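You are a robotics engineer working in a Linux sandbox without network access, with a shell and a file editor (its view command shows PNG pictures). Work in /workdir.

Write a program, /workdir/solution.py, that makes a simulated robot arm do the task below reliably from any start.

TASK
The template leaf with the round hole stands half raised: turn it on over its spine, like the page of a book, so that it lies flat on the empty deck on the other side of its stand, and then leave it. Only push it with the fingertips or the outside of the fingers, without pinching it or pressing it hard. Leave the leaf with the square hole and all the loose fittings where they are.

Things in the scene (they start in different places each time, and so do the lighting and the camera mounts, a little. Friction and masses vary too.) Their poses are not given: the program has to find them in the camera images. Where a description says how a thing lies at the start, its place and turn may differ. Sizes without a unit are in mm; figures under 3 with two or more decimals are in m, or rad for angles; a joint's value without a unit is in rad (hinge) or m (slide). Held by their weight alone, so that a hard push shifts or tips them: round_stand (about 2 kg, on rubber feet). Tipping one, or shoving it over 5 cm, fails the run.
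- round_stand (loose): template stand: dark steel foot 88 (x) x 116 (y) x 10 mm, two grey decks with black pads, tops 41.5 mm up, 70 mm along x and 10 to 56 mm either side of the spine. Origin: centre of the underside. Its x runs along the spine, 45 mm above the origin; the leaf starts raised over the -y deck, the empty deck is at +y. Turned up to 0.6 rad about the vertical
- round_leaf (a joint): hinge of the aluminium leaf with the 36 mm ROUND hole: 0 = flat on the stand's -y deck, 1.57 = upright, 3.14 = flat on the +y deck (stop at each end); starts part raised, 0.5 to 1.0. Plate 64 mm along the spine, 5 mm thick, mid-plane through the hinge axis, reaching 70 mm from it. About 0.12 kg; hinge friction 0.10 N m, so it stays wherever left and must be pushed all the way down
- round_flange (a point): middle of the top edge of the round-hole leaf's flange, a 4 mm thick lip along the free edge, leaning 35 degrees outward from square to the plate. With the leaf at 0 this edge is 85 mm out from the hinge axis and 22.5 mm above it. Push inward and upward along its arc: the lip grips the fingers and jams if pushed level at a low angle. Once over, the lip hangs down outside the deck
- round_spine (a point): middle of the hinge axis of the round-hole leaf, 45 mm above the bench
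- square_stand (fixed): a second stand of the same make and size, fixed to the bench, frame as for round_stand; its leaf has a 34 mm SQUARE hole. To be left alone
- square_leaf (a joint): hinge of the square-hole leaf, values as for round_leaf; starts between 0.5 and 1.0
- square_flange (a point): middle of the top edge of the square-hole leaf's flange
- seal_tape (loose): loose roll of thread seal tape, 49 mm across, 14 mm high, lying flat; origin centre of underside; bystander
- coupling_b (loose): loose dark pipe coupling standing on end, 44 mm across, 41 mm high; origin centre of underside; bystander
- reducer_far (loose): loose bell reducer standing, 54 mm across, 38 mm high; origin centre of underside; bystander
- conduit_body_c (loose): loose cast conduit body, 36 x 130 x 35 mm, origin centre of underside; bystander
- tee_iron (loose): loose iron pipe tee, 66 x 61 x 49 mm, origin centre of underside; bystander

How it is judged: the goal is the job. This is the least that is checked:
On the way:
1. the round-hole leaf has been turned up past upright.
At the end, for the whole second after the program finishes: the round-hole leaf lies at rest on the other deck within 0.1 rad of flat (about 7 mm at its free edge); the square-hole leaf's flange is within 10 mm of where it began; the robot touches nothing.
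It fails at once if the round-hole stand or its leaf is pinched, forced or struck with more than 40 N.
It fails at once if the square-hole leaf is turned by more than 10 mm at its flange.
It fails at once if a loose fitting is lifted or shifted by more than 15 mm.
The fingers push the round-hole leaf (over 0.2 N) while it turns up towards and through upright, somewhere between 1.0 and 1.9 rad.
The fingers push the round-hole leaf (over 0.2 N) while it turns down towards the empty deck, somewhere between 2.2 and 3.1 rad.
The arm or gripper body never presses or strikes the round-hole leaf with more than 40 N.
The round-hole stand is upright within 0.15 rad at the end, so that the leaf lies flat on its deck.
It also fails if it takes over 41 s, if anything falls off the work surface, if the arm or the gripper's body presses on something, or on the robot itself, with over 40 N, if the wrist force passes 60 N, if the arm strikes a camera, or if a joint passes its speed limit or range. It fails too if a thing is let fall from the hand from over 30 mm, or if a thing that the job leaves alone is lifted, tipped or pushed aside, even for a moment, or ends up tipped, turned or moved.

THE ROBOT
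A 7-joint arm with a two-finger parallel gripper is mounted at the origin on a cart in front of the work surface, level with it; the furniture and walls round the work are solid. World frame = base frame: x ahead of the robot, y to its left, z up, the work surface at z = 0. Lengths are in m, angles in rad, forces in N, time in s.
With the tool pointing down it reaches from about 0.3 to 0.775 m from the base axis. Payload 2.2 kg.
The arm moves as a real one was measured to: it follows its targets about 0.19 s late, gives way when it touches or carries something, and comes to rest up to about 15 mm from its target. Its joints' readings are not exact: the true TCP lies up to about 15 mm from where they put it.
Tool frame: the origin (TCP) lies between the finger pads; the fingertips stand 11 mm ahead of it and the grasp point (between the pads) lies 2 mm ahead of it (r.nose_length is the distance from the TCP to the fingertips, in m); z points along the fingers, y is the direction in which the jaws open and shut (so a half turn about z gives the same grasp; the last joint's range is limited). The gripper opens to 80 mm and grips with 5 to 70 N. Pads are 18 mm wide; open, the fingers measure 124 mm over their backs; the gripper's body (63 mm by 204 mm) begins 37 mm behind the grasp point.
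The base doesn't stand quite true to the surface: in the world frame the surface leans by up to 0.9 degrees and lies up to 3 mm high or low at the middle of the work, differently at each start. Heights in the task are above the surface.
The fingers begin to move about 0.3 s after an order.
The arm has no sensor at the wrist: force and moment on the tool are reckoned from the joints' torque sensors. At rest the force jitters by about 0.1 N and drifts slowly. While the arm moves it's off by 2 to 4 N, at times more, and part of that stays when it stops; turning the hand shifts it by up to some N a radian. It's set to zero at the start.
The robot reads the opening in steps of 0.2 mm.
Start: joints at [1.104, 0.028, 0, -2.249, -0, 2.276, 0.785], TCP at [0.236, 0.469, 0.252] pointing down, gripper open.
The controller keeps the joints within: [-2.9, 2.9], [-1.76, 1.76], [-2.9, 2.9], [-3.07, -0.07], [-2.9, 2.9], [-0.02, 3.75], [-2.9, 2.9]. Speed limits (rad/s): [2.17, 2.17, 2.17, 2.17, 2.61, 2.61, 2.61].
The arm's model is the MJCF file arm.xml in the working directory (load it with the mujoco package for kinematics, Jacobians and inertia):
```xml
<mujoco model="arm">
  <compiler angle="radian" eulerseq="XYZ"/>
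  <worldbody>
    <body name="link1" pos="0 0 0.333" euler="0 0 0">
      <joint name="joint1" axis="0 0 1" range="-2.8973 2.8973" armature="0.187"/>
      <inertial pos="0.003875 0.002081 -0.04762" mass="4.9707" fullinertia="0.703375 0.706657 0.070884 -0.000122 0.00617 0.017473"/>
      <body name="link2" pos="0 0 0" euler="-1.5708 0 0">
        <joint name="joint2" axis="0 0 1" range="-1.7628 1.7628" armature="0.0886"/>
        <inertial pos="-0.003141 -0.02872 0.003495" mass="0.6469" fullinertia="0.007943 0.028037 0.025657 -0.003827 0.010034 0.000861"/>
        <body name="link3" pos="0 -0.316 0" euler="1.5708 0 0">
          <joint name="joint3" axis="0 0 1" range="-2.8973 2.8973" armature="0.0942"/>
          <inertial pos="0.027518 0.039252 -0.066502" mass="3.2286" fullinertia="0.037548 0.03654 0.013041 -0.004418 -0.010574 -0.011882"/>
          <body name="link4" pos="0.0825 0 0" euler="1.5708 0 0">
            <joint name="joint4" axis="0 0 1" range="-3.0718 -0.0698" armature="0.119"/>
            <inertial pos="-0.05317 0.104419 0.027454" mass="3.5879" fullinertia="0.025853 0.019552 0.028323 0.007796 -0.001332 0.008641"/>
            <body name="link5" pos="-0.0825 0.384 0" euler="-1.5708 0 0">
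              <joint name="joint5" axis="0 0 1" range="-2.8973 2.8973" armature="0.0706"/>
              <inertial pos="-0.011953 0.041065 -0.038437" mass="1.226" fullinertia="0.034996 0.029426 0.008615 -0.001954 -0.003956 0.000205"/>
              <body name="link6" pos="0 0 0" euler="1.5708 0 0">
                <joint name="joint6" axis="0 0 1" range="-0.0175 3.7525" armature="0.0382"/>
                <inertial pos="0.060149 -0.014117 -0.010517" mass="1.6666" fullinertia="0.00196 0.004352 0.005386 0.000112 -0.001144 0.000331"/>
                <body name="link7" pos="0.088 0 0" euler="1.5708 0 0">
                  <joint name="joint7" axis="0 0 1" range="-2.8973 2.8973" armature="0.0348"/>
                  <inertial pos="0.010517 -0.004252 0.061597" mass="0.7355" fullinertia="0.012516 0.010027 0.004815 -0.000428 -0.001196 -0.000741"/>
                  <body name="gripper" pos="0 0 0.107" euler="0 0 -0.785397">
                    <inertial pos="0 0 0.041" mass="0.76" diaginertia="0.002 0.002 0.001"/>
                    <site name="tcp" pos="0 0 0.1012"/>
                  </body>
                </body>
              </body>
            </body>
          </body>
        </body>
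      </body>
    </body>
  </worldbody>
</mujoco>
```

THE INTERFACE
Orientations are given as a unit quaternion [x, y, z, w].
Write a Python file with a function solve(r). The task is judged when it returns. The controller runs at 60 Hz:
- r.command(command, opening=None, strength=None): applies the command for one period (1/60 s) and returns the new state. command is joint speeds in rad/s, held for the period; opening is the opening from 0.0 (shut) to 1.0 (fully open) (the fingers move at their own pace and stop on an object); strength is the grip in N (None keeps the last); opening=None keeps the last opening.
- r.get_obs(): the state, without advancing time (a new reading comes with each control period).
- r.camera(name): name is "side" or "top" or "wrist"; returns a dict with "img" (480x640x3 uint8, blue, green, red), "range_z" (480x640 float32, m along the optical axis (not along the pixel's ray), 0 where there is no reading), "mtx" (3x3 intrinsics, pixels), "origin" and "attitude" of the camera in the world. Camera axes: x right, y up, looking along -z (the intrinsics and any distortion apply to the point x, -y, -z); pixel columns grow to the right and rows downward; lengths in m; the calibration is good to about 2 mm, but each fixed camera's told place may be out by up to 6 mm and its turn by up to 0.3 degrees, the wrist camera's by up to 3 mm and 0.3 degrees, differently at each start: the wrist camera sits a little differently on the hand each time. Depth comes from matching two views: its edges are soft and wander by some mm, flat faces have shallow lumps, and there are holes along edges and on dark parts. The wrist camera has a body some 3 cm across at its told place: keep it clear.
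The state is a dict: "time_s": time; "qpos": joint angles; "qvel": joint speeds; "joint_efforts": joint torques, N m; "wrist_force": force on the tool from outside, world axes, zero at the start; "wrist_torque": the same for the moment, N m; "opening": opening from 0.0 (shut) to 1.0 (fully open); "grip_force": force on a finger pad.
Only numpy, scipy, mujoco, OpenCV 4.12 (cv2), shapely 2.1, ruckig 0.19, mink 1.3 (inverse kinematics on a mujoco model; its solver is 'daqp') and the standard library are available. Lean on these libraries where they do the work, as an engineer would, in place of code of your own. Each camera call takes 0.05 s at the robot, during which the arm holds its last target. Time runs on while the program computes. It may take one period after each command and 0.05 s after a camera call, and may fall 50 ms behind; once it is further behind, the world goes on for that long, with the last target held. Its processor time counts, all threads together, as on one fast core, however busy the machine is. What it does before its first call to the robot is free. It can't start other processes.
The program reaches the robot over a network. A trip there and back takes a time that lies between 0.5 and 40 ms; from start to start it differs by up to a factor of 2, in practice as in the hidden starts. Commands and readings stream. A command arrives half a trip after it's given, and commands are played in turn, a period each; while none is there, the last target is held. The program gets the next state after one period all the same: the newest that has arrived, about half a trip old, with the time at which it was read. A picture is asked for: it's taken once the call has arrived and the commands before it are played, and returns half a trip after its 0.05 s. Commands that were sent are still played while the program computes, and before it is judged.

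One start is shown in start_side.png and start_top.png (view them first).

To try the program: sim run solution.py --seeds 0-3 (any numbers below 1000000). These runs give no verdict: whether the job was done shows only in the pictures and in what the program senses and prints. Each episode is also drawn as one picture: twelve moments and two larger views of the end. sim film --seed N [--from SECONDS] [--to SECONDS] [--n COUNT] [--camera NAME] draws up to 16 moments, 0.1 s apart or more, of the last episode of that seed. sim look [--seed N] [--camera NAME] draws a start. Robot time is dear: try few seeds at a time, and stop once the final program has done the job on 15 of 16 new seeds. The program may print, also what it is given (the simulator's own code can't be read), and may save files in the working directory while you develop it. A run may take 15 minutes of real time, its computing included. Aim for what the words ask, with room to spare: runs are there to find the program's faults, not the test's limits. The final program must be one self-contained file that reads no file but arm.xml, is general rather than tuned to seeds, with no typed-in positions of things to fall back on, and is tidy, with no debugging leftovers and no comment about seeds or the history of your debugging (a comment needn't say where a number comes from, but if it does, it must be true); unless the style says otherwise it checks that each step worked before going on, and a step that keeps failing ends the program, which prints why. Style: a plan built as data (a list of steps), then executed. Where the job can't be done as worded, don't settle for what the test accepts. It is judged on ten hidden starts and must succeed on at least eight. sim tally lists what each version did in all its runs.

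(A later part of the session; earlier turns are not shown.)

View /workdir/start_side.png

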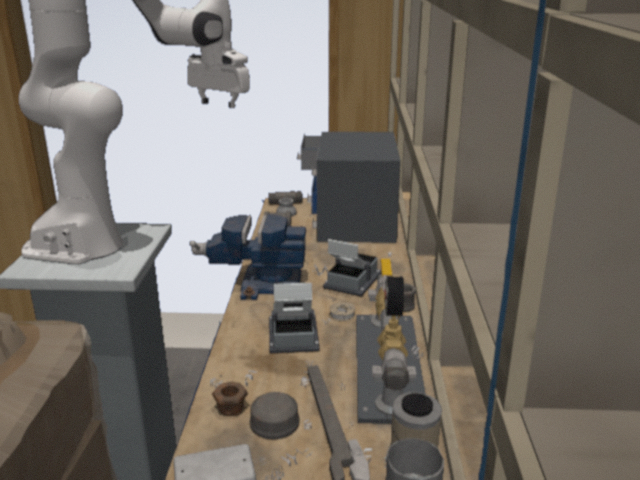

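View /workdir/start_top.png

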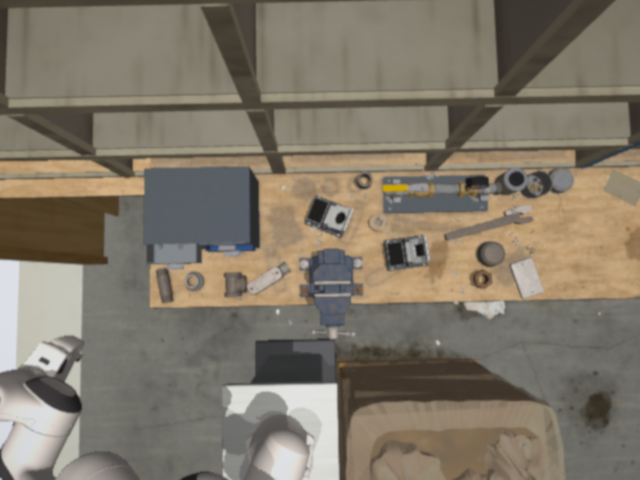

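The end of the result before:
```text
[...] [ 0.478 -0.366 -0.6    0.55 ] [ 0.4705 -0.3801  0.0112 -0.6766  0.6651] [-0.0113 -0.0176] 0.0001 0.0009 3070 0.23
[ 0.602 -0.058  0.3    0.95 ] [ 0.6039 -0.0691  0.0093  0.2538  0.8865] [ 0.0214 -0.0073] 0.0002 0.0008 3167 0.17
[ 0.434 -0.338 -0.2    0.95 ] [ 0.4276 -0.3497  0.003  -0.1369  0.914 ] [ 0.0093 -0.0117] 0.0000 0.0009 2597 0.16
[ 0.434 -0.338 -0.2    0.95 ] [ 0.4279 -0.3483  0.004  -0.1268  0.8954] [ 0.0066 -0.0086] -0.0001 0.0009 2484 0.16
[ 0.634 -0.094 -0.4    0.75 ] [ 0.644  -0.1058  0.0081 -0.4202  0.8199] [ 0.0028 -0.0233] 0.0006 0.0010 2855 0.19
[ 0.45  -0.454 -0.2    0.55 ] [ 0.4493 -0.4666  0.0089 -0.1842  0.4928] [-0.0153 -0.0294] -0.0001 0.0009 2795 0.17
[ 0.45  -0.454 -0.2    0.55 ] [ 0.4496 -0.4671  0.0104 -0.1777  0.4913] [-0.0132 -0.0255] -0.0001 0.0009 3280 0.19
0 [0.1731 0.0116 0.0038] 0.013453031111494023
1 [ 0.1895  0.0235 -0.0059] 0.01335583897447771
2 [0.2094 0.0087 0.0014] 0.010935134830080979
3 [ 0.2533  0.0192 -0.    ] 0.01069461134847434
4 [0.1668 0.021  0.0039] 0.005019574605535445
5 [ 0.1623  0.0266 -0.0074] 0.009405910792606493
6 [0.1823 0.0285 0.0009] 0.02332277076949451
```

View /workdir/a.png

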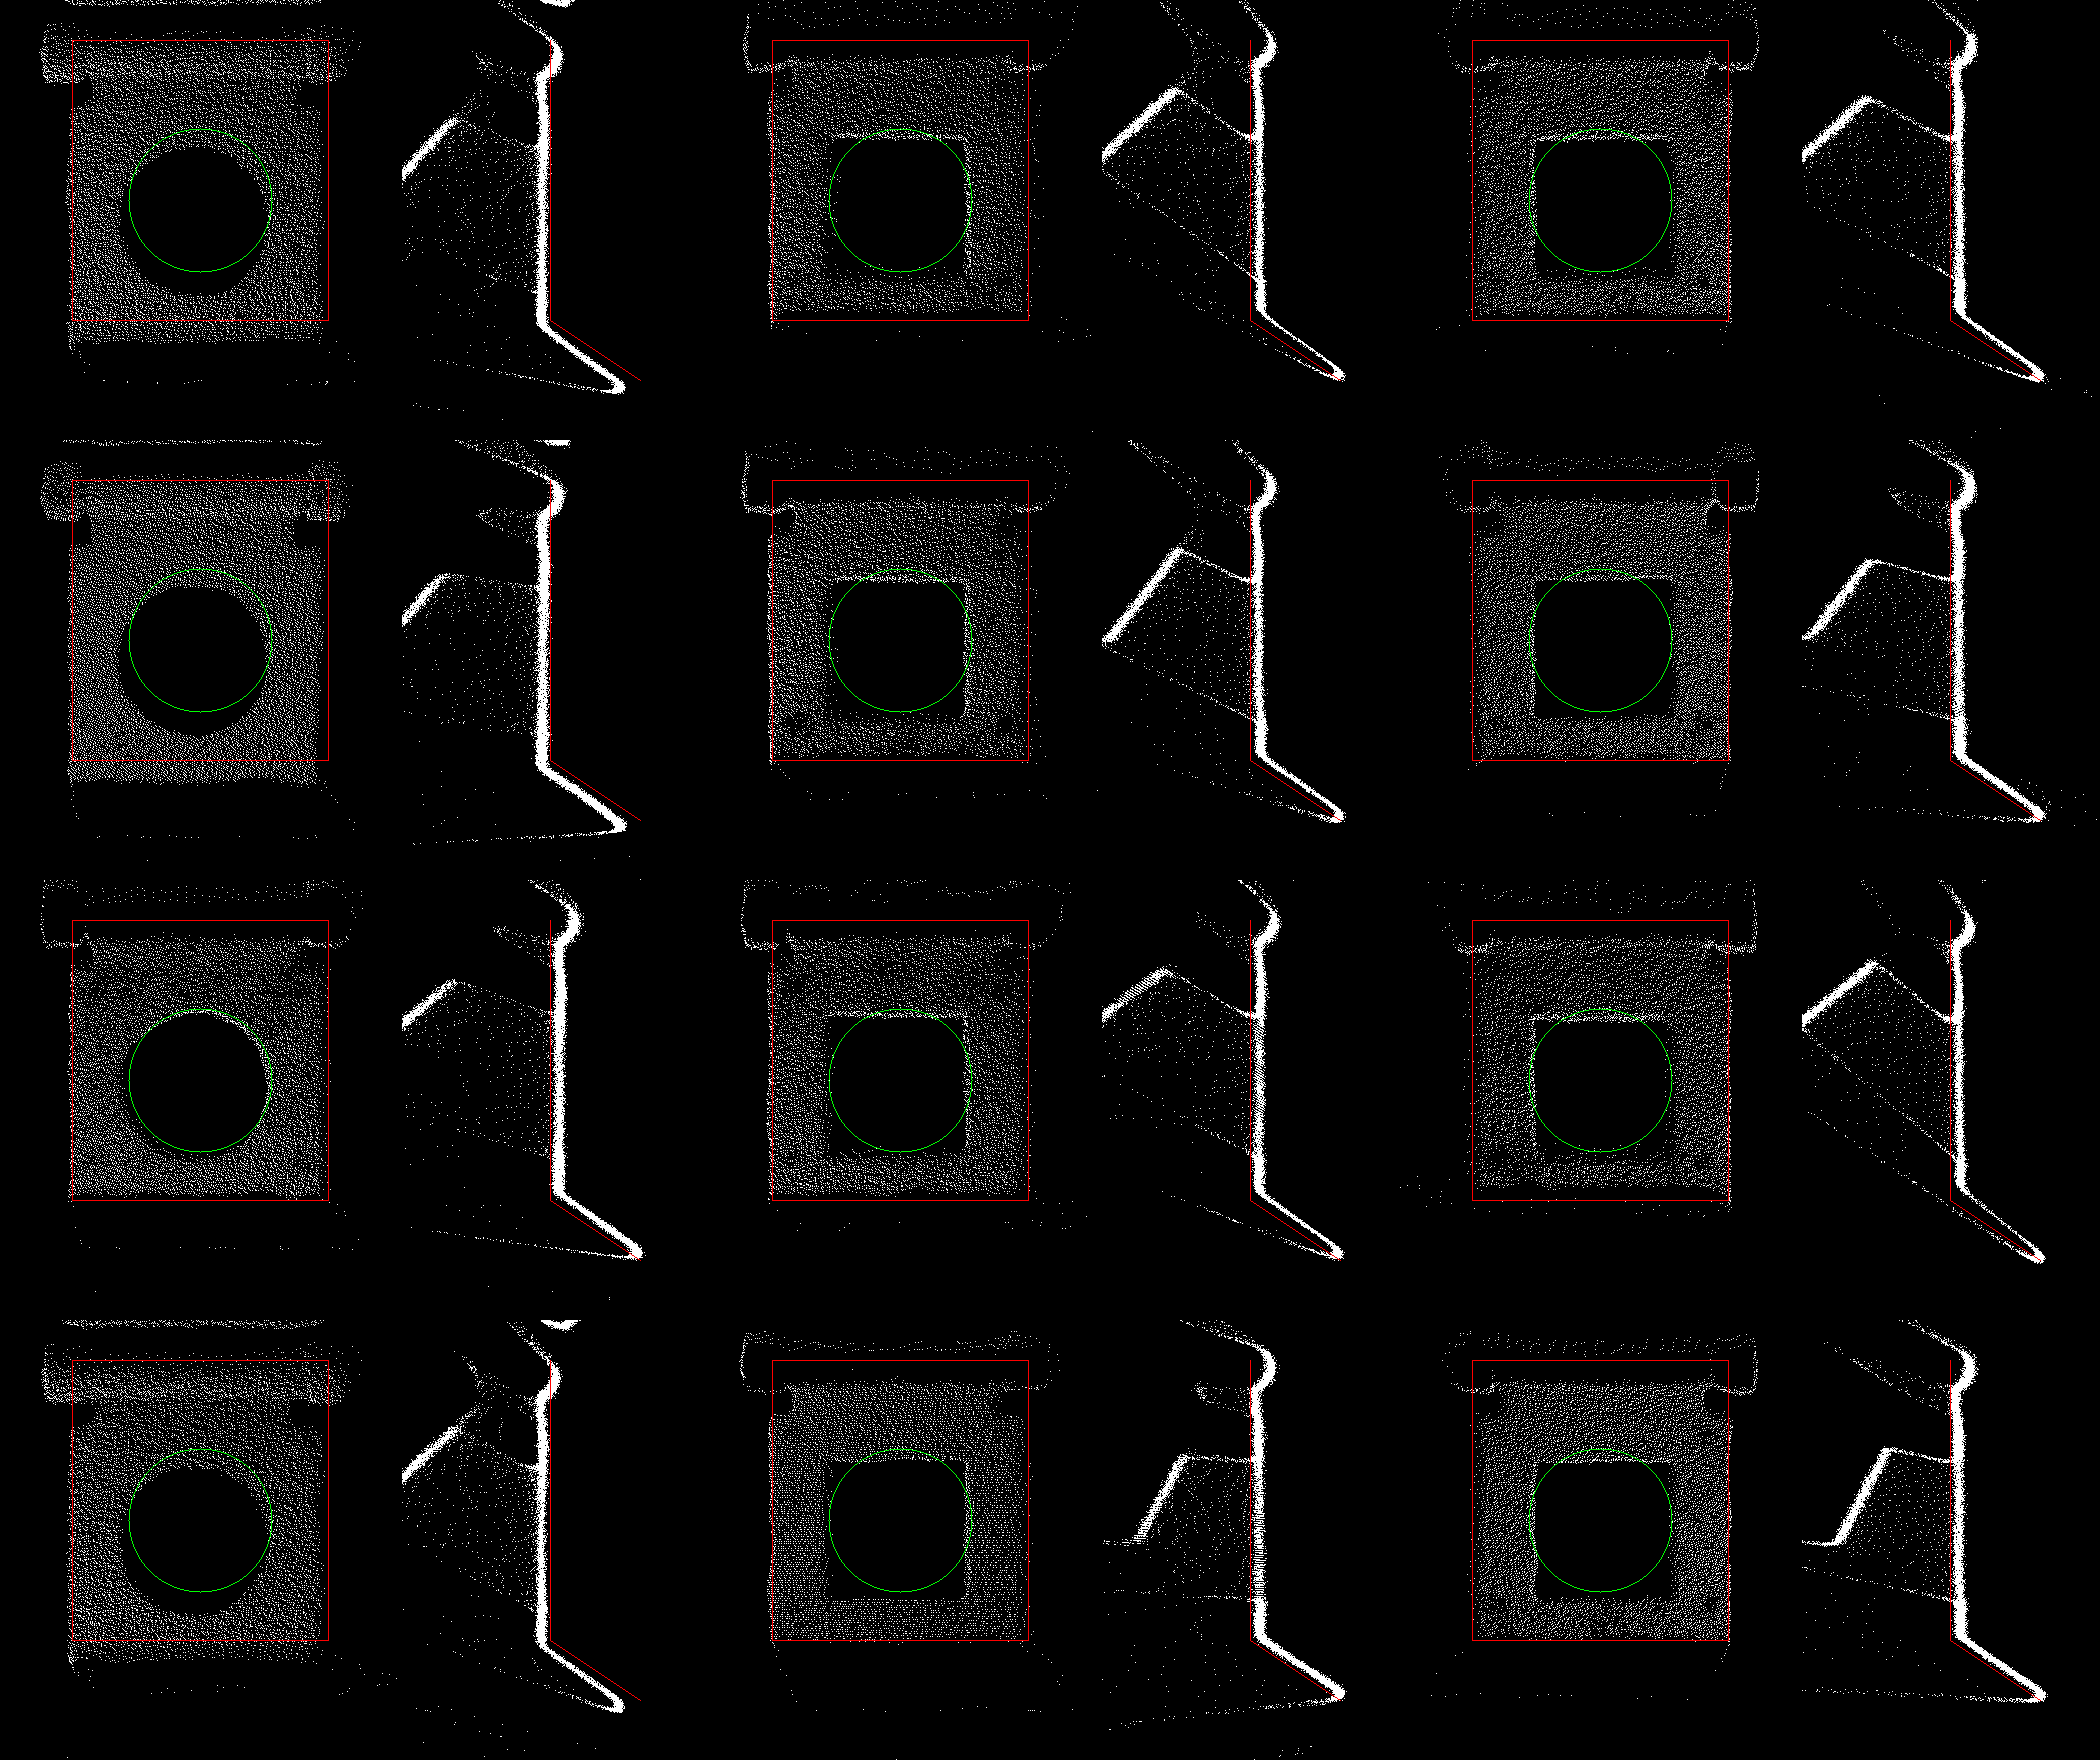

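```bash
cd /workdir; cat > solution.py <<'E'
"""Turn the round-hole template leaf over its spine with the shut fingertips.

The top camera finds the two stands and maps the obstacles. The wrist camera tells the round
hole from the square one and measures the stand as the arm itself reckons positions. The
fingertips then follow the arc of the leaf from behind, with the hand leaning clear of its
surroundings, and press the leaf lightly onto the deck. PLAN, at the end, lists the steps.

Stand frame: x along the spine, y towards the empty deck, z up from the underside.
Leaf frame: x along the spine, y out from the hinge, z the way the leaf is to move.
"""
from collections import Counter, namedtuple
from dataclasses import dataclass, replace

import cv2
import mujoco
import numpy as np
from scipy import ndimage
from scipy.interpolate import CubicSpline
from scipy.linalg import block_diag
from scipy.optimize import least_squares
from scipy.spatial.transform import Rotation
from scipy.special import softmax

cv2.setNumThreads(1)

PERIOD = 1 / 60
TIME_LIMIT = 41.0

# The stands.
HINGE_HEIGHT = 0.045
DECK_HEIGHT = 0.0415
PLATE_REACH = 0.070
PLATE_HALF_WIDTH = 0.032
PLATE_HALF_THICKNESS = 0.0025
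FLANGE_LEAN = np.radians(35)
FLANGE_LENGTH = 0.027
FLANGE_HALF_THICKNESS = 0.002
HOLE_REACH = 0.041

# The push. The fingertip bears on the solid corner of the plate, beside the hole.
PUSH_REACH = 0.062
PUSH_ASIDE = 0.018
TURN_END = np.pi - 0.13
FLAT_TOLERANCE = 0.05
PRESS_FORCE = 7.0
PRESS_TRAVEL = 0.030
GUARD_FORCE = 15.0

# Room that paths aim for and the least they may have, to the scene and from leaf to hand body.
ROOM_WANTED, ROOM_NEEDED = 0.030, 0.008
LEAF_ROOM_WANTED, LEAF_ROOM_NEEDED = 0.016, 0.004


class StepFailed(Exception):
    """A step's own check found that it did not work."""


def lattice(*axes):
    return np.stack(np.meshgrid(*axes, indexing="ij"), -1).reshape(-1, len(axes))


def box_distance(points, centre, half_size):
    excess = np.abs(points - centre) - half_size
    return np.linalg.norm(np.maximum(excess, 0), axis=-1) + np.minimum(excess.max(-1), 0)


def shortfall(value, wanted):
    return np.maximum(wanted - value, 0)


# ---------------------------------------------------------------- the arm's shape

MODEL = mujoco.MjModel.from_xml_path("arm.xml")
DATA = mujoco.MjData(MODEL)
WRIST_LINKS = [MODEL.body(name).id for name in ("link5", "link6")]
JOINT_LOW, JOINT_HIGH = MODEL.jnt_range.T

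# Tool frame, jaws shut.
NOSE = 0.011
TIP_CORNERS = lattice([-0.009, 0.009], [-0.012, 0.012], [NOSE])
FINGER_EDGES = np.vstack([
    lattice([-0.009, 0.009], np.array([-1, 1]) * np.interp(z, [-0.035, -0.008, NOSE], [0.024, 0.014, 0.012]), [z])
    for z in np.linspace(NOSE, -0.033, 12)])
BODY_CENTRE, BODY_HALF_SIZE = np.array([0, 0, -0.0825]), np.array([0.032, 0.103, 0.0475])
CAMERA_RADIUS = 0.025

# Balls (x, y, z, radius) that outline link 5, link 6 and the hand.
LINK_BALLS = [
    np.array([[0, 0.075, 0, 0.057], [0, 0.08, -0.08, 0.045], [0, 0.05, -0.15, 0.05], [0, 0, -0.22, 0.06]]),
    np.array([[0, 0, 0, 0.058], [0.044, 0.01, 0, 0.055], [0.088, 0.025, 0, 0.055]])]
HAND_BALLS = np.vstack([
    lattice([-0.027, 0.027], np.linspace(-0.098, 0.098, 8), [-0.040], [0.005]),
    lattice([0], [-0.098, 0.098], [-0.040], [0.005]),
    lattice([0], np.linspace(-0.072, 0.072, 4), [-0.075, -0.105], [0.033]),
    lattice([0], [0], [-0.135, -0.185], [0.05])])
TIP_BALL = np.array([[0, 0, 0, 0.015]])


def frames(joints):
    """Origins (n, 3, 3) and rotations (n, 3, 3, 3) of link 5, link 6 and the tool."""
    origins, rotations = np.empty((len(joints), 3, 3)), np.empty((len(joints), 3, 9))
    for i, q in enumerate(joints):
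        DATA.qpos[:] = q
        mujoco.mj_kinematics(MODEL, DATA)
        origins[i, :2], rotations[i, :2] = DATA.xpos[WRIST_LINKS], DATA.xmat[WRIST_LINKS]
        origins[i, 2], rotations[i, 2] = DATA.site_xpos[0], DATA.site_xmat[0]
    return origins, rotations.reshape(-1, 3, 3, 3)


def tool_pose(q):
    origins, rotations = frames([q])
    return origins[0, 2], rotations[0, 2]


class Poses:
    """The arm in several joint configurations at once."""

    def __init__(self, joints):
        self.joints = np.asarray(joints)
        self.origins, self.rotations = frames(self.joints)
        self.tcp, self.tool = self.origins[:, 2], self.rotations[:, 2]

    def to_world(self, points, frame=2):
        return points @ self.rotations[:, frame].transpose(0, 2, 1) + self.origins[:, frame, None]

    def to_tool(self, points):
        return (points - self.tcp[:, None]) @ self.tool


# ---------------------------------------------------------------- a stand's shape

LEAF_EDGES = np.vstack([
    lattice(np.linspace(-PLATE_HALF_WIDTH, PLATE_HALF_WIDTH, 3),
            [PLATE_REACH + along * np.sin(FLANGE_LEAN)], [along * np.cos(FLANGE_LEAN)])
    for along in (0, FLANGE_LENGTH + FLANGE_HALF_THICKNESS)])


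@dataclass(frozen=True)
class Stand:
    origin: np.ndarray
    rotation: np.ndarray
    angle: float

    @property
    def hinge(self):
        return self.origin + HINGE_HEIGHT * self.rotation[:, 2]

    def leaf_axes(self, angle):
        """Leaf frame's rotation in the world, for one angle or an array of them."""
        c, s = np.cos(angle), np.sin(angle)
        zero = np.zeros_like(c)
        axes = np.array([[zero + 1, zero, zero], [zero, -c, s], [zero, s, c]])
        return self.rotation @ np.moveaxis(axes, (0, 1), (-2, -1))

    def to_stand(self, points):
        return (points - self.origin) @ self.rotation

    def to_leaf(self, points):
        return (points - self.hinge) @ self.leaf_axes(self.angle)


def to_flange(points):
    """Leaf frame to (along the spine, up the flange, out of its outer face)."""
    out, ahead = points[..., 1] - PLATE_REACH, points[..., 2]
    c, s = np.cos(FLANGE_LEAN), np.sin(FLANGE_LEAN)
    return np.stack([points[..., 0], out * s + ahead * c, out * c - ahead * s], -1)


def surface_distance(stand, points, eye):
    """Distance of points from the decks and from those faces of the leaf that face the eye."""
    leaf, leaf_eye = stand.to_leaf(points), stand.to_leaf(eye)
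    plate_face = np.sign(leaf_eye[2]) * PLATE_HALF_THICKNESS
    flange_face = np.sign(to_flange(leaf_eye)[2]) * FLANGE_HALF_THICKNESS
    local = stand.to_stand(points)
    local[:, 1] = np.abs(local[:, 1])
    return np.min([
        box_distance(leaf, [0, PLATE_REACH / 2, plate_face], [PLATE_HALF_WIDTH, PLATE_REACH / 2, 0]),
        box_distance(to_flange(leaf), [0, FLANGE_LENGTH / 2, flange_face], [PLATE_HALF_WIDTH, FLANGE_LENGTH / 2, 0]),
        np.abs(box_distance(local, [0, 0.033, 0], [0.035, 0.023, DECK_HEIGHT]))], 0)


# ---------------------------------------------------------------- seeing

MAP_LOW, MAP_SIZE = np.array([0.15, -0.85, 0.0]), np.array([0.72, 1.52, 0.64])


def camera_axes(shot):
    return Rotation.from_quat(shot["attitude"]).as_matrix()


def point_cloud(shot):
    depth, mtx = cv2.medianBlur(shot["range_z"], 3), shot["mtx"]
    row, col = np.nonzero(depth)
    rays = np.c_[(col - mtx[0, 2]) / mtx[0, 0], (mtx[1, 2] - row) / mtx[1, 1], -np.ones(len(row))]
    return rays * depth[row, col, None] @ camera_axes(shot).T + shot["origin"]


def without_arm(points, q):
    """The points that are not on the robot."""
    tcp, _ = tool_pose(q)
    keep = np.ones(len(points), bool)
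    for centre in np.vstack([DATA.xpos, (DATA.xpos[1:] + DATA.xpos[:-1]) / 2, tcp]):
        keep &= np.sum((points - centre) ** 2, 1) > 0.15 ** 2
    return points[keep]


def height_map(points, cell):
    """Highest point over each cell; an unseen cell takes its nearest neighbour's height."""
    shape = np.round(MAP_SIZE[:2] / cell).astype(int)
    index = np.floor((points[:, :2] - MAP_LOW[:2]) / cell).astype(int)
    inside = ((index >= 0) & (index < shape)).all(1)
    heights = np.full(shape, -np.inf, np.float32)
    np.maximum.at(heights, tuple(index[inside].T), points[inside, 2])
    nearest = ndimage.distance_transform_edt(np.isinf(heights), return_distances=False, return_indices=True)
    return heights[tuple(nearest)]


def stand_template(x, y, angle):
    """Heights of a stand from above, and the mask of where they are to be trusted."""
    plate_end = -(PLATE_REACH + 0.002) * np.cos(angle)
    heights = np.zeros(x.shape, np.float32)
    heights[(abs(x) < 0.044) & (abs(y) < 0.058)] = 0.010
    heights[(abs(x) < 0.036) & (abs(y) < 0.057)] = DECK_HEIGHT
    plate = (abs(x) < 0.034) & (y < 0) & (y > plate_end)
    heights[plate] = HINGE_HEIGHT + PLATE_HALF_THICKNESS - y[plate] * np.tan(angle)
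    flange = (abs(x) < 0.034) & (abs(y - plate_end - 0.003) < 0.007)
    heights[flange] = HINGE_HEIGHT + 0.085 * np.sin(angle) + 0.015 * np.cos(angle)
    off_hole = np.hypot(x, y + HOLE_REACH * np.cos(angle)) > 0.018
    mask = (abs(x) < 0.056) & (y < 0.072) & (y > plate_end - 0.002) & off_hole
    return cv2.GaussianBlur(heights, (0, 0), 0.8), mask.astype(np.float32)


def find_stands(points):
    """The (at most two) places whose heights match those of a stand with a raised leaf."""
    cell, half, worst_match = 0.004, 22, 0.018
    heights = np.clip(height_map(points[points[:, 2] < 0.25], cell), 0, 0.15)
    across, along = np.meshgrid(*[np.arange(-half, half + 1) * cell] * 2, indexing="ij")
    cases = lattice(np.linspace(-0.7, 0.7, 15), [0.55, 0.75, 0.95])
    errors = []
    for yaw, angle in cases:
        c, s = np.cos(yaw), np.sin(yaw)
        template, mask = stand_template(c * across + s * along, c * along - s * across, angle)
        errors.append(cv2.matchTemplate(heights, template, cv2.TM_SQDIFF, mask=mask) / mask.sum())
    errors = np.array(errors)
    stands = []
    while len(stands) < 2 and errors.min() < worst_match ** 2:
        case, i, j = np.unravel_index(errors.argmin(), errors.shape)
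        place = MAP_LOW[:2] + (np.array([i, j]) + half + 0.5) * cell
        yaw, angle = cases[case]
        stands.append(Stand(np.r_[place, 0], Rotation.from_euler("z", yaw).as_matrix(), angle))
        errors[:, max(i - half, 0):i + half, max(j - half, 0):j + half] = np.inf
    return stands


def bench_plane(points, place):
    """Height of the bench at a place, and its normal, from the points round about."""
    points = points[(np.linalg.norm(points[:, :2] - place[:2], axis=1) < 0.16) & (abs(points[:, 2]) < 0.035)]
    if len(points) < 100:
        raise StepFailed("the bench round the stand is not in view")
    terms = np.c_[points[:, :2] - place[:2], np.ones(len(points))]
    plane = np.array([0, 0, np.percentile(points[:, 2], 30)])
    for tolerance in (0.012, 0.006, 0.004, 0.003):
        near = abs(terms @ plane - points[:, 2]) < tolerance
        plane = np.linalg.lstsq(terms[near], points[near, 2], rcond=None)[0]
    normal = np.r_[-plane[:2], 1]
    return plane[2], normal / np.linalg.norm(normal)


def measure_stand(shot, guess, angles):
    """Fit the stand's shape to a wrist picture, starting from the likeliest of the leaf angles."""
    points, eye = point_cloud(shot)[::9], shot["origin"]
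    height, normal = bench_plane(points, guess.origin)
    level = Rotation.align_vectors([normal], [guess.rotation[:, 2]])[0].as_matrix() @ guess.rotation
    base = Stand(np.r_[guess.origin[:2], height], level, guess.angle)
    local = base.to_stand(points)
    points = points[(np.hypot(local[:, 0], local[:, 1]) < 0.12) & (local[:, 2] > 0.03)]

    def stand_at(v):
        return Stand(base.origin + v[:3], level @ Rotation.from_euler("z", v[3]).as_matrix(), v[4])

    def on_stand(stand, tolerance):
        off_hinge = abs(stand.to_stand(points)[:, 1]) > 0.01
        return points[(surface_distance(stand, points, eye) < tolerance) & off_hinge]

    v = np.r_[0, 0, 0, 0, max(angles, key=lambda angle: len(on_stand(replace(base, angle=angle), 0.004)))]
    for tolerance in (0.02, 0.008, 0.004):
        near = on_stand(stand_at(v), tolerance)
        if len(near) < 300:
            raise StepFailed("the wrist camera sees too little of the stand")
        v = least_squares(lambda v: surface_distance(stand_at(v), near, eye), v, loss="cauchy",
                          f_scale=tolerance / 4, x_scale=[1, 1, 1, 20, 20], max_nfev=15).x
    stand = stand_at(v)
    if len(on_stand(stand, 0.002)) < 0.7 * len(on_stand(stand, 0.008)):
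        raise StepFailed("the stand's shape does not fit the wrist picture")
    return stand


def hole_is_round(shot, stand):
    """A round hole fills 0.79 of the rectangle round it, a square one nearly all of it."""
    cell, size, mtx = 0.0005, 104, shot["mtx"]
    steps = (np.arange(size) - size / 2) * cell
    face = lattice(steps, HOLE_REACH + steps, [PLATE_HALF_THICKNESS])
    seen = (face @ stand.leaf_axes(stand.angle).T + stand.hinge - shot["origin"]) @ camera_axes(shot)
    x, y, expected = (seen * [1, -1, -1]).T
    pixels = [mtx[1, 2] + mtx[1, 1] * y / expected, mtx[0, 2] + mtx[0, 0] * x / expected]
    depth = ndimage.map_coordinates(shot["range_z"], pixels, order=0)
    through = ((depth == 0) | (depth > expected + 0.004)).reshape(size, size)
    through = ndimage.binary_opening(ndimage.binary_closing(through), np.ones((5, 5)))
    contours, _ = cv2.findContours(through.astype(np.uint8), cv2.RETR_EXTERNAL, cv2.CHAIN_APPROX_NONE)
    if not contours:
        raise StepFailed("no hole is seen in the leaf")
    hole = max(contours, key=cv2.contourArea)
    sides = np.array(cv2.minAreaRect(hole)[1])
    if sides.min() * cell < 0.026 or sides.max() * cell > 0.042:
        raise StepFailed("the hole seen in the leaf is of the wrong size")
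    fill = cv2.contourArea(hole) / sides.prod()
    if 0.84 < fill < 0.87:
        raise StepFailed("the hole is neither clearly round nor clearly square")
    return fill < 0.85


class Obstacles:
    """Signed distance to the scene, all of which is taken to be solid below its top."""

    CELL = 0.008

    def __init__(self, points, camera_place):
        heights = np.maximum(height_map(points, self.CELL), self.CELL)
        levels = (np.arange(round(MAP_SIZE[2] / self.CELL)) + 0.5) * self.CELL
        free = levels > heights[..., None]
        outside, inside = ndimage.distance_transform_edt(free), ndimage.distance_transform_edt(~free)
        self.field = np.where(free, outside - 0.5, 0.5 - inside) * self.CELL
        self.hand_balls = np.vstack([HAND_BALLS, np.r_[camera_place, CAMERA_RADIUS]])

    def room(self, poses, tips=True):
        """Free space round each ball of the arm, for each pose."""
        groups = LINK_BALLS + [np.vstack([self.hand_balls, TIP_BALL]) if tips else self.hand_balls]
        centres = np.hstack([poses.to_world(balls[:, :3], frame) for frame, balls in enumerate(groups)])
        index = np.moveaxis((centres - MAP_LOW) / self.CELL - 0.5, -1, 0)
        return ndimage.map_coordinates(self.field, index, order=1, mode="nearest") - np.vstack(groups)[:, 3]


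# ---------------------------------------------------------------- planning

def optimise(joints, errors, pinned=(), effort=30):
    """Smooth path that minimises errors(poses), one row a waypoint; also returns its cost."""
    count = len(joints)
    differences = np.vstack([np.diff(np.eye(count), 1, 0) / 0.15, np.diff(np.eye(count), 2, 0) / 0.05])
    smoothing = np.kron(differences, np.eye(7))
    free = np.ones((count, 7), bool)
    free[list(pinned)] = False

    def path(x):
        result = np.array(joints, float)
        result[free] = x
        return result

    def rows(q):
        limits = shortfall(np.minimum(q - JOINT_LOW, JOINT_HIGH - q), 0.25) / 0.02
        return np.hstack([*errors(Poses(q)), limits, q[:, [2, 4]] / [0.7, 1.2]])

    def residuals(x):
        return np.r_[rows(path(x)).ravel(), smoothing @ path(x).ravel()]

    def jacobian(x):
        q, nudge = path(x), 1e-5
        base = rows(q)
        slopes = np.stack([(rows(q + nudge * axis) - base) / nudge for axis in np.eye(7)], -1)
        return np.vstack([block_diag(*slopes), smoothing])[:, free.ravel()]

    result = least_squares(residuals, np.array(joints)[free], jacobian, method="lm", max_nfev=effort, ftol=1e-3)
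    return path(result.x), result.cost


def crowding(obstacles, poses, tips=True):
    return shortfall(obstacles.room(poses, tips), ROOM_WANTED) / 0.005


def spline(waypoints):
    return CubicSpline(np.linspace(0, 1, len(waypoints)), waypoints)


def check_room(obstacles, waypoints, what, tips=True):
    joints = spline(waypoints)(np.linspace(0, 1, 40))
    room = obstacles.room(Poses(joints), tips).min()
    if room < ROOM_NEEDED:
        raise StepFailed(f"no room for {what} ({room * 1000:.0f} mm)")
    if (joints < JOINT_LOW + 0.08).any() or (joints > JOINT_HIGH - 0.08).any():
        raise StepFailed(f"{what} would take a joint to its limit")


def reaching_down(place, hand_yaw):
    """Rough joints, as a first guess, with the hand pointing down in the direction of a place."""
    bearing = np.arctan2(place[1], place[0])
    last = (np.pi / 4 + bearing - hand_yaw + np.pi) % (2 * np.pi) - np.pi
    return np.array([bearing, 0.4, 0, -2.0, 0, 2.5, np.clip(last, -2.6, 2.6)])


def plan_route(obstacles, start, goal):
    """Waypoints between two joint configurations that keep well clear of the scene."""
    waypoints, _ = optimise(np.linspace(start, goal, 12),
                            lambda poses: [shortfall(obstacles.room(poses), 1.5 * ROOM_WANTED) / 0.005], (0, -1))
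    check_room(obstacles, waypoints, "the way there")
    return waypoints


def plan_shift(start, shift):
    """Waypoints that move the hand in a straight line without turning it."""
    tcp, tool = tool_pose(start)
    line = np.linspace(tcp, tcp + shift, 4)
    return optimise(np.tile(start, (4, 1)), lambda poses: [
        (poses.tcp - line) / 0.0002, (poses.tool - tool).reshape(-1, 9) / 0.005], (0,))[0]


def plan_view(obstacles, stand, mount, tilt):
    """Joints from which the wrist camera looks down on a stand, tilted towards its empty deck."""
    camera_place, camera_aim = mount
    centre = stand.hinge + [0, 0, 0.015]
    sight = stand.rotation @ [0, -np.sin(tilt), -np.cos(tilt)]

    def errors(poses):
        eye, aim = poses.to_world(camera_place[None])[:, 0], poses.tool @ camera_aim
        return [(eye + 0.25 * aim - centre) / 0.005, (aim - sight) / 0.08,
                shortfall(obstacles.room(poses), 2 * ROOM_WANTED) / 0.005]

    return optimise([reaching_down(stand.origin, np.pi / 2)], errors)[0][0]


def leaf_room(poses, stand, angles, camera_place):
    """Distance from the leaf's outer edges to the gripper's body and to the camera."""
    edges = poses.to_tool(LEAF_EDGES @ stand.leaf_axes(angles).transpose(0, 2, 1) + stand.hinge)
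    return np.minimum(box_distance(edges, BODY_CENTRE, BODY_HALF_SIZE),
                      np.linalg.norm(edges - camera_place, axis=-1) - CAMERA_RADIUS)


def push_errors(obstacles, stand, camera_place, angles, aside):
    """What is asked of a path that comes up behind the leaf and pushes it through the angles.

    The first two waypoints are the first pushing pose drawn back: out along the fingers, where
    the approach begins, and just off the leaf.
    """
    back = -stand.leaf_axes(max(angles[0], np.pi / 2))[:, 2]
    angles = np.r_[angles[0], angles[0], angles]
    stand_off, drawn_out = np.zeros((2, len(angles), 1))
    stand_off[:2, 0], drawn_out[0] = (0.030, 0.018), 0.065
    axes = stand.leaf_axes(angles)
    lean = np.interp(angles, [1.0, np.pi], [0.45, 0.1])
    pointing = np.c_[np.zeros_like(lean), np.sin(lean), -np.cos(lean)] @ stand.rotation.T

    def errors(poses):
        offset = stand_off * back - drawn_out * poses.tool[:, :, 2]
        fingers = (poses.to_world(FINGER_EDGES) - offset[:, None] - stand.hinge) @ axes
        tips = fingers[:, :len(TIP_CORNERS)]
        leading = np.sum(softmax(tips[..., 2:] / 0.003, axis=1) * tips, 1)
        gaps = np.maximum(-fingers[..., 2] - PLATE_HALF_THICKNESS, to_flange(fingers)[..., 2] - FLANGE_HALF_THICKNESS)
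        gap = np.sum(softmax(-gaps / 0.001, axis=1) * gaps, 1, keepdims=True)
        return [gap / 0.001, (leading[:, :2] - [aside, PUSH_REACH]) / [0.0015, 0.001],
                (poses.tool[:, :, 2] - pointing) / 0.2, crowding(obstacles, poses, tips=False),
                shortfall(leaf_room(poses, stand, angles, camera_place), LEAF_ROOM_WANTED) / 0.002]

    return errors


def plan_push(obstacles, stand, camera_place):
    """Approach and push waypoints, for the turn of the hand and corner of the plate that suit best."""
    first = min(stand.angle, TURN_END - 0.05)
    coarse = np.linspace(first, TURN_END, 4)
    fine = np.linspace(first, TURN_END, max(4, round((TURN_END - first) / 0.22)))
    drafts = []
    for aside in (-PUSH_ASIDE, PUSH_ASIDE):
        errors = push_errors(obstacles, stand, camera_place, coarse, aside)
        for hand_yaw in np.arange(4) * np.pi / 2:
            guess = np.tile(reaching_down(stand.origin, hand_yaw), (len(coarse) + 2, 1))
            drafts.append((*optimise(guess, errors, effort=25), aside))
    draft, _, aside = min(drafts, key=lambda entry: entry[1])
    guess = np.vstack([draft[:2], CubicSpline(coarse, draft[2:])(fine)])
    joints, _ = optimise(guess, push_errors(obstacles, stand, camera_place, fine, aside))
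    approach, push = joints[:2], joints[1:]
    check_room(obstacles, approach, "the approach", tips=False)
    check_room(obstacles, push, "the push", tips=False)
    if leaf_room(Poses(push[1:]), stand, fine, camera_place).min() < LEAF_ROOM_NEEDED:
        raise StepFailed("the hand's body would touch the leaf")
    return approach, push


# ---------------------------------------------------------------- moving

class Arm:
    """Plays joint paths, trimming out the error that friction and load leave."""

    LAG = 0.2
    TRIM_GAIN = 2.0
    TRIM_LIMIT = 0.06
    JOINT_SPEED = 1.1

    def __init__(self, robot):
        self.robot = robot
        self.state = robot.get_obs()
        self.wanted = np.array(self.state["qpos"])
        self.expected = self.wanted.copy()
        self.trim = np.zeros(7)
        self.force = np.array(self.state["wrist_force"])

    def tick(self, wanted, trimming):
        trim = self.trim
        self.expected += (wanted - self.expected) * PERIOD / self.LAG
        if trimming:
            trim = trim + self.TRIM_GAIN * PERIOD * (self.expected - self.state["qpos"])
            trim = np.clip(trim, -self.TRIM_LIMIT, self.TRIM_LIMIT)
        speeds = (wanted + trim - self.wanted - self.trim) / PERIOD
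        self.state = self.robot.command(speeds, opening=0.0, strength=10.0)
        self.wanted, self.trim = wanted, trim
        self.force += 0.3 * (self.state["wrist_force"] - self.force)

    def hold(self, seconds, trimming=False):
        for _ in range(round(seconds / PERIOD)):
            self.tick(self.wanted, trimming)

    def follow(self, waypoints, speed, force_limit=GUARD_FORCE, trimming=False, ramp=0.4):
        """Follow a path at a tool speed; False if the force changed by the limit on the way."""
        curve, knots = spline(waypoints), np.linspace(0, 1, 100)
        joints = curve(knots)
        tool_times = np.linalg.norm(np.diff(Poses(joints).tcp, axis=0), axis=1) / speed
        joint_times = abs(np.diff(joints, axis=0)).max(1) / self.JOINT_SPEED
        times = np.r_[0, np.cumsum(np.maximum(tool_times, joint_times) + 1e-6)]
        window = round(ramp / PERIOD)
        clock = np.arange(-window / 2, times[-1] / PERIOD + window / 2 + 1) * PERIOD
        progress = ndimage.uniform_filter1d(np.interp(clock, times, knots), window, mode="nearest")
        unloaded = self.force.copy()
        for q in curve(progress):
            self.tick(q, trimming)
            if np.linalg.norm(self.force - unloaded) > force_limit:
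                return False
        return True

    def move(self, waypoints, speed, **options):
        if not self.follow(waypoints, speed, **options):
            raise StepFailed("the hand met more resistance than it should")

    def miss(self):
        """Distance of the tool from where it is wanted."""
        return np.linalg.norm(tool_pose(self.state["qpos"])[0] - tool_pose(self.wanted)[0])


# ---------------------------------------------------------------- the steps

class Job:
    """The steps of the job and what they have found out so far."""

    def __init__(self, robot):
        self.robot = robot
        self.arm = Arm(robot)
        self.mount = None           # wrist camera's place and aim in the tool frame
        self.points = None          # the scene from above
        self.scene = None           # its obstacles
        self.surroundings = None    # the same without the round-hole leaf
        self.candidates = []
        self.stand = None
        self.view_tilt = 0.35
        self.approach_path = self.push_path = None
        self.near_leaf = False

    def survey(self):
        tcp, tool = tool_pose(self.arm.state["qpos"])
        wrist = self.robot.camera("wrist")
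        aim = camera_axes(wrist) @ [0, 0.1, -1]  # above the picture's middle, away from the fingers
        self.mount = tool.T @ (wrist["origin"] - tcp), tool.T @ aim / np.linalg.norm(aim)
        self.points = without_arm(point_cloud(self.robot.camera("top")), self.arm.state["qpos"])
        stands = find_stands(self.points)
        if not stands:
            raise StepFailed("no template stand is seen from above")
        self.candidates = sorted(stands, key=lambda stand: np.linalg.norm(stand.origin - tcp))
        self.scene = Obstacles(self.points, self.mount[0])

    def travel(self, goal):
        self.arm.move(plan_route(self.scene, self.arm.wanted, goal), speed=0.35, ramp=0.6)

    def look_at(self, stand):
        self.travel(plan_view(self.scene, stand, self.mount, self.view_tilt))
        self.arm.hold(0.5)
        return self.robot.camera("wrist")

    def identify(self):
        doubts = []
        for rough in self.candidates:
            shot = self.look_at(rough)
            try:
                stand = measure_stand(shot, rough, [rough.angle])
                if hole_is_round(shot, stand):
                    self.adopt(stand, rough)
                    return
            except StepFailed as doubt:
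                doubts.append(str(doubt))
        self.view_tilt += 0.15
        self.candidates.reverse()
        raise StepFailed("; ".join(["no leaf with a round hole was found", *doubts]))

    def adopt(self, stand, rough):
        """Take a stand as the one to work on, and shift the map to where the arm reckons it is."""
        bench_height, _ = bench_plane(self.points, rough.origin)
        points = self.points + stand.origin - [*rough.origin[:2], bench_height]
        x, y, z = stand.to_stand(points).T
        on_leaf = (abs(x) < 0.048) & (y > -0.09) & (y < 0.02) & (z > HINGE_HEIGHT) & (z < 0.15)
        points[on_leaf, 2] = stand.hinge[2]
        self.stand, self.surroundings = stand, Obstacles(points, self.mount[0])

    def plan(self):
        self.approach_path, self.push_path = plan_push(self.surroundings, self.stand, self.mount[0])

    def approach(self):
        self.travel(self.approach_path[0])
        self.arm.hold(0.4, trimming=True)
        self.near_leaf = True
        self.arm.move(self.approach_path, speed=0.06, trimming=True)
        self.arm.hold(0.3, trimming=True)
        if self.arm.miss() > 0.008:
            raise StepFailed("the fingertips did not get behind the leaf")

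    def turn(self):
        self.arm.move(self.push_path, speed=0.035, trimming=True)
        self.arm.hold(0.2, trimming=True)
        if self.arm.miss() > 0.010:
            raise StepFailed("the fingertips were held back on the arc")

    def press(self):
        path = plan_shift(self.arm.wanted, -PRESS_TRAVEL * self.stand.rotation[:, 2])
        if self.arm.follow(path, speed=0.015, force_limit=PRESS_FORCE, ramp=0.2):
            raise StepFailed("the leaf was not felt to meet the deck")
        self.arm.hold(0.2)

    def withdraw(self):
        """Draw the fingers out along their length, which frees them wherever the leaf stands."""
        if self.near_leaf:
            self.near_leaf = False
            tcp, tool = tool_pose(self.arm.wanted)
            rise = max(0.05, self.stand.origin[2] + 0.15 - tcp[2])
            path = plan_shift(self.arm.wanted, tool[:, 2] * rise / tool[2, 2])
            self.arm.move(path, speed=0.12, force_limit=2 * GUARD_FORCE)

    def inspect(self):
        shot = self.look_at(self.stand)
        self.stand = measure_stand(shot, self.stand, np.linspace(0, np.pi, 32))
        if self.stand.angle < np.pi - FLAT_TOLERANCE:
            raise Unfinished(f"the leaf stands at {self.stand.angle:.2f} rad")


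class Unfinished(StepFailed):
    """The leaf was seen, and is not flat yet."""


# A failed step is followed by the step named in `recover`, until it has failed `tries` times.
# `seconds` is the time that must be left for a step to be begun.
Step = namedtuple("Step", "name action recover tries seconds")
PLAN = [
    Step("survey", Job.survey, "survey", 3, 20),
    Step("identify", Job.identify, "identify", 2, 18),
    Step("plan", Job.plan, "inspect", 2, 9),
    Step("approach", Job.approach, "withdraw", 2, 7),
    Step("turn", Job.turn, "withdraw", 2, 4),
    Step("press", Job.press, "withdraw", 3, 3),
    Step("withdraw", Job.withdraw, "inspect", 2, 0),
    Step("inspect", Job.inspect, "plan", 3, 3),
]


def execute(plan, job):
    """Run the steps; returns why the job was given up, or None once it is done."""
    names, failures, index = [step.name for step in plan], Counter(), 0
    while index < len(plan):
        step = plan[index]
        if TIME_LIMIT - job.robot.get_obs()["time_s"] < step.seconds:
            return f"no time is left for step '{step.name}'"
        try:
            step.action(job)
            index += 1
        except StepFailed as failure:
            failures[step.name] += 1
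            if failures[step.name] >= step.tries:
                return f"step '{step.name}' keeps failing: {failure}"
            print(f"Step '{step.name}' failed ({failure}); going on with '{step.recover}'.")
            index = names.index(step.recover)
    return None


def solve(r):
    job = Job(r)
    reason = execute(PLAN, job)
    if reason:
        print(f"Stopped: {reason}.")
        job.withdraw()
    else:
        print(f"Done: the round-hole leaf lies at {job.stand.angle:.2f} rad.")
E
python - <<'E'
s=open('/workdir/solution.py').read()
s=s.replace('''class Unfinished(StepFailed):
    """The leaf was seen, and is not flat yet."""


''','').replace('raise Unfinished','raise StepFailed')
open('/workdir/solution.py','w').write(s)
E
cat > off.py <<'E'
import os;os.environ['OMP_NUM_THREADS']=os.environ['OPENBLAS_NUM_THREADS']='1'
import solution as S,glob,pickle,time,sys
from solution import *
np.set_printoptions(precision=3,suppress=True,linewidth=170)
Q0=np.array([1.104,0.028,0,-2.249,0,2.276,0.785]);CP=np.array([.0816,-.0088,-.0813]);aim=np.array([-.3708+.0929,0,.9287+.037]);aim/=np.linalg.norm(aim)
yaw=lambda s:np.arctan2(s.rotation[1,0],s.rotation[0,0])
def report(j,st,verbose=False):
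    t=time.process_time()
    try: a,p=plan_push(j.surroundings,st,CP)
    except StepFailed as e: print('   FAIL',st.origin,yaw(st),st.angle,e);return
    t=time.process_time()-t
    P=Poses(p);ang=np.linspace(st.angle,TURN_END,len(p)-1)
    room=j.surroundings.room(P,False);lr=leaf_room(Poses(p[1:]),st,ang,CP).min()
    z=P.tool[:,:,2]@st.rotation;x=P.tool[:,:,0]@st.rotation
    tip=np.array([(P.to_world(np.array([[0,0,.011]]))[i+1,0]-st.hinge)@st.leaf_axes(ang[i]) for i in range(len(ang))])*1000
    print('  ',st.origin[:2],'yaw %.2f th %.2f t %.2f room %.0f (ball %d) leaf %.0f'%(yaw(st),st.angle,t,room.min()*1e3,room.min(0).argmin(),lr*1e3),'lean',z[[0,-1],:2].ravel(),'hy',np.arctan2(x[[0,-1],1],x[[0,-1],0]),'dq %.2f'%abs(p[0]-p[-1]).max(),'tip',tip[[0,-1]].round().ravel())
    if verbose: print(tip.round().T)
    return a,p
if __name__=='__main__':
  for f in sorted(glob.glob('data/[lg]*')):
    D=pickle.load(open(f,'rb'));j=Job.__new__(Job);j.mount=(CP,aim)
    t=time.process_time();j.points=without_arm(point_cloud(D['top']),Q0);C=sorted(find_stands(j.points),key=lambda s:-s.origin[1]);j.scene=Obstacles(j.points,CP);print(f,len(C),'t',time.process_time()-t)
    if 'w' in D:
      for (w,o),c in zip(D['w'],[C[0],C[1],C[1]]):
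        t=time.process_time();s=measure_stand(w,c,[c.angle]);print('  fit',s.origin,'%.3f %.3f'%(yaw(s),s.angle),hole_is_round(w,s),'%.2f'%(time.process_time()-t))
    for c in C:
        st=replace(c,origin=np.r_[c.origin[:2],bench_plane(j.points,c.origin)[0]]);j.adopt(st,c)
        r=report(j,st)
        t=time.process_time();v=plan_view(j.scene,c,j.mount,.35)
        try:
            plan_route(j.scene,Q0,v)
            if r:
                plan_route(j.scene,v,r[0][0]);tcp,tool=tool_pose(r[1][-1]);w=plan_shift(r[1][-1],tool[:,2]*(.15-tcp[2])/tool[2,2]);print('      withdraw room',j.surroundings.room(Poses(w),False).min(1),'view',v,tool_pose(v)[0]);plan_route(j.scene,w[-1],v)
        except StepFailed as e: print('   ROUTE',e)
E
python off.py
```

```text
data/g0_3178.pkl 2 t 0.720779229
   [ 0.644 -0.08 ] yaw 0.20 th 0.75 t 0.44 room 14 (ball 22) leaf 12 lean [0.149 0.443 0.124 0.658] hy [2.615 2.373] dq 0.29 tip [-17.  68. -19. -15.  72. -12.]
      withdraw room [0.014 0.017 0.012 0.019] view [-0.163  0.185  0.01  -2.297  0.058  2.835 -0.377] [ 0.587 -0.092  0.21 ]
   [ 0.444 -0.408] yaw 0.00 th 0.95 t 0.41 room 35 (ball 15) leaf 16 lean [ 0.014  0.409 -0.059  0.209] hy [-2.876 -2.608] dq 0.59 tip [ 16.  65. -18.  15.  66.  -4.]
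      withdraw room [0.035 0.059 0.079 0.102] view [-0.756  0.224 -0.    -2.115  0.     2.461 -1.231] [ 0.434 -0.409  0.219]
data/g1_3278.pkl 2 t 0.6047263599999999
   [ 0.628 -0.148] yaw -0.10 th 0.95 t 0.44 room 28 (ball 35) leaf 16 lean [-0.029  0.431  0.012  0.155] hy [-0.038  0.696] dq 0.41 tip [-18.  64. -16. -18.  63.  -3.]
      withdraw room [0.033 0.034 0.034 0.035] view [-0.191  0.251 -0.023 -2.111 -0.194  2.555 -0.051] [ 0.598 -0.139  0.217]
   [ 0.504 -0.388] yaw 0.70 th 0.95 t 0.41 room 30 (ball 14) leaf 15 lean [ 0.027  0.331 -0.03   0.269] hy [1.964 2.066] dq 0.85 tip [ 11.  65. -17.  18.  66.  -4.]
      withdraw room [0.04  0.053 0.072 0.095] view [-0.648  0.354  0.    -1.904  0.     2.33  -2.079] [ 0.509 -0.386  0.22 ]
data/g2_3360.pkl 2 t 0.5907726200000001
   [ 0.62  -0.108] yaw -0.50 th 0.55 t 0.51 room 18 (ball 22) leaf 12 lean [-0.153  0.571 -0.107  0.318] hy [ 2.775 -2.8  ] dq 0.32 tip [ 20.  69. -18.  15.  69.  -6.]
      withdraw room [0.018 0.027 0.029 0.03 ] view [-0.134  0.259 -0.02  -2.064 -0.151  2.433  0.066] [ 0.599 -0.104  0.219]
   [ 0.46  -0.392] yaw -0.60 th 0.75 t 0.36 room 39 (ball 14) leaf 14 lean [-0.037  0.529 -0.03   0.17 ] hy [0.794 1.337] dq 0.42 tip [ 22.  66. -19.  16.  63.  -3.]
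      withdraw room [0.047 0.068 0.084 0.097] view [-0.68   0.318 -0.012 -1.94  -0.085  2.258 -0.841] [ 0.467 -0.399  0.219]
data/g3_3368.pkl 2 t 0.6010246290000003
   [ 0.628 -0.148] yaw 0.60 th 0.75 t 0.46 room 14 (ball 11) leaf 10 lean [ 0.53   0.143 -0.187  0.245] hy [1.749 2.367] dq 0.73 tip [-27.  67. -16. -23.  64.  -5.]
      withdraw room [0.028 0.033 0.025 0.016] view [-0.287  0.231  0.019 -2.176  0.114  2.674 -0.894] [ 0.59  -0.16   0.215]
   [ 0.432 -0.396] yaw -0.10 th 0.55 t 0.41 room 38 (ball 22) leaf 13 lean [ 0.02   0.566 -0.055  0.194] hy [-0.997 -0.712] dq 0.73 tip [ 12.  69. -16.  17.  64.  -3.]
      withdraw room [0.038 0.066 0.093 0.121] view [-0.76   0.147  0.    -2.242  0.     2.551 -0.987] [ 0.414 -0.393  0.219]
data/l_0.594_-0.162.pkl 2 t 0.60902894
  fit [ 0.597 -0.171  0.004] -0.242 0.744 True 0.16
  fit [ 0.506 -0.347  0.001] -0.552 0.841 False 0.13
  fit [ 0.506 -0.35   0.002] -0.547 0.842 False 0.12
   [ 0.592 -0.16 ] yaw -0.20 th 0.75 t 0.36 room 28 (ball 7) leaf 14 lean [-0.047  0.478 -0.026  0.16 ] hy [2.341 2.906] dq 0.36 tip [ 15.  67. -19.  17.  63.  -3.]
      withdraw room [0.03  0.037 0.042 0.042] view [-0.236  0.231 -0.016 -2.105 -0.129  2.451 -0.339] [ 0.577 -0.157  0.219]
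   [ 0.504 -0.336] yaw -0.50 th 0.95 t 0.29 room 29 (ball 15) leaf 16 lean [-0.06   0.439 -0.073  0.228] hy [0.652 1.029] dq 0.28 tip [ 20.  65. -19.  14.  66.  -4.]
      withdraw room [0.029 0.036 0.052 0.07 ] view [-0.562  0.325 -0.012 -1.93  -0.085  2.25  -0.832] [ 0.513 -0.342  0.219]
data/l_0.594_-0.202.pkl 2 t 0.6125561600000005
  fit [ 0.596 -0.216  0.011] 0.246 0.725 True 0.17
  fit [ 0.47 -0.38  0.01] -0.686 0.668 False 0.14
  fit [ 0.47  -0.381  0.011] -0.679 0.672 False 0.14
   [ 0.596 -0.204] yaw 0.20 th 0.75 t 0.39 room 24 (ball 10) leaf 12 lean [ 0.167  0.404 -0.28   0.233] hy [-0.207 -0.014] dq 0.36 tip [-18.  68. -17. -23.  66.  -6.]
      withdraw room [0.024 0.035 0.026 0.018] view [-0.338  0.245 -0.004 -2.106 -0.029  2.529 -0.792] [ 0.575 -0.206  0.218]
   [ 0.48  -0.364] yaw -0.60 th 0.55 t 0.43 room 30 (ball 24) leaf 13 lean [-0.047  0.604 -0.02   0.185] hy [2.424 2.964] dq 0.47 tip [ 16.  69. -18.  18.  65.  -3.]
      withdraw room [0.03  0.054 0.077 0.097] view [-0.622  0.329 -0.012 -1.921 -0.085  2.23  -0.833] [ 0.49  -0.372  0.219]
data/l_0.602_-0.058.pkl 2 t 0.61585921
  fit [ 0.604 -0.069  0.009] 0.253 0.884 True 0.16
  fit [ 0.428 -0.35   0.003] -0.136 0.914 False 0.13
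  fit [ 0.428 -0.349  0.004] -0.129 0.915 False 0.12
   [ 0.604 -0.06 ] yaw 0.30 th 0.95 t 0.46 room 22 (ball 14) leaf 13 lean [-0.035  0.459 -0.066  0.231] hy [-0.986 -1.897] dq 1.08 tip [-23.  66. -17. -22.  65.  -4.]
      withdraw room [0.03  0.035 0.035 0.033] view [-0.097  0.163 -0.009 -2.238 -0.087  2.603 -0.502] [ 0.577 -0.064  0.217]
   [ 0.432 -0.34 ] yaw -0.20 th 0.95 t 0.40 room 29 (ball 35) leaf 16 lean [-0.027  0.435 -0.064  0.222] hy [2.163 2.464] dq 0.40 tip [ 13.  65. -18.  17.  65.  -3.]
      withdraw room [0.029 0.051 0.071 0.095] view [-0.674  0.058 -0.002 -2.356 -0.054  2.562 -0.799] [ 0.416 -0.337  0.219]
data/l_0.634_-0.094.pkl 2 t 0.6353418499999997
  fit [ 0.642 -0.111  0.008] -0.420 0.815 True 0.16
  fit [ 0.45  -0.467  0.009] -0.182 0.491 False 0.15
  fit [ 0.45  -0.467  0.01 ] -0.178 0.490 False 0.16
   [ 0.632 -0.1  ] yaw -0.40 th 0.95 t 0.44 room 16 (ball 15) leaf 16 lean [-0.103  0.405  0.028  0.595] hy [0.797 1.039] dq 0.40 tip [-15.  65. -19. -22.  70.  -9.]
      withdraw room [0.016 0.026 0.034 0.043] view [-0.135  0.242 -0.017 -2.111 -0.127  2.522  0.134] [ 0.6   -0.099  0.218]
   [ 0.448 -0.452] yaw -0.20 th 0.55 t 0.49 room 43 (ball 21) leaf 13 lean [ 0.052  0.565 -0.055  0.193] hy [-1.034 -0.72 ] dq 0.73 tip [-24.  69. -16. -19.  64.  -3.]
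      withdraw room [0.043 0.07  0.096 0.123] view [-0.806  0.244 -0.001 -2.122 -0.009  2.57  -0.781] [ 0.423 -0.443  0.217]
```

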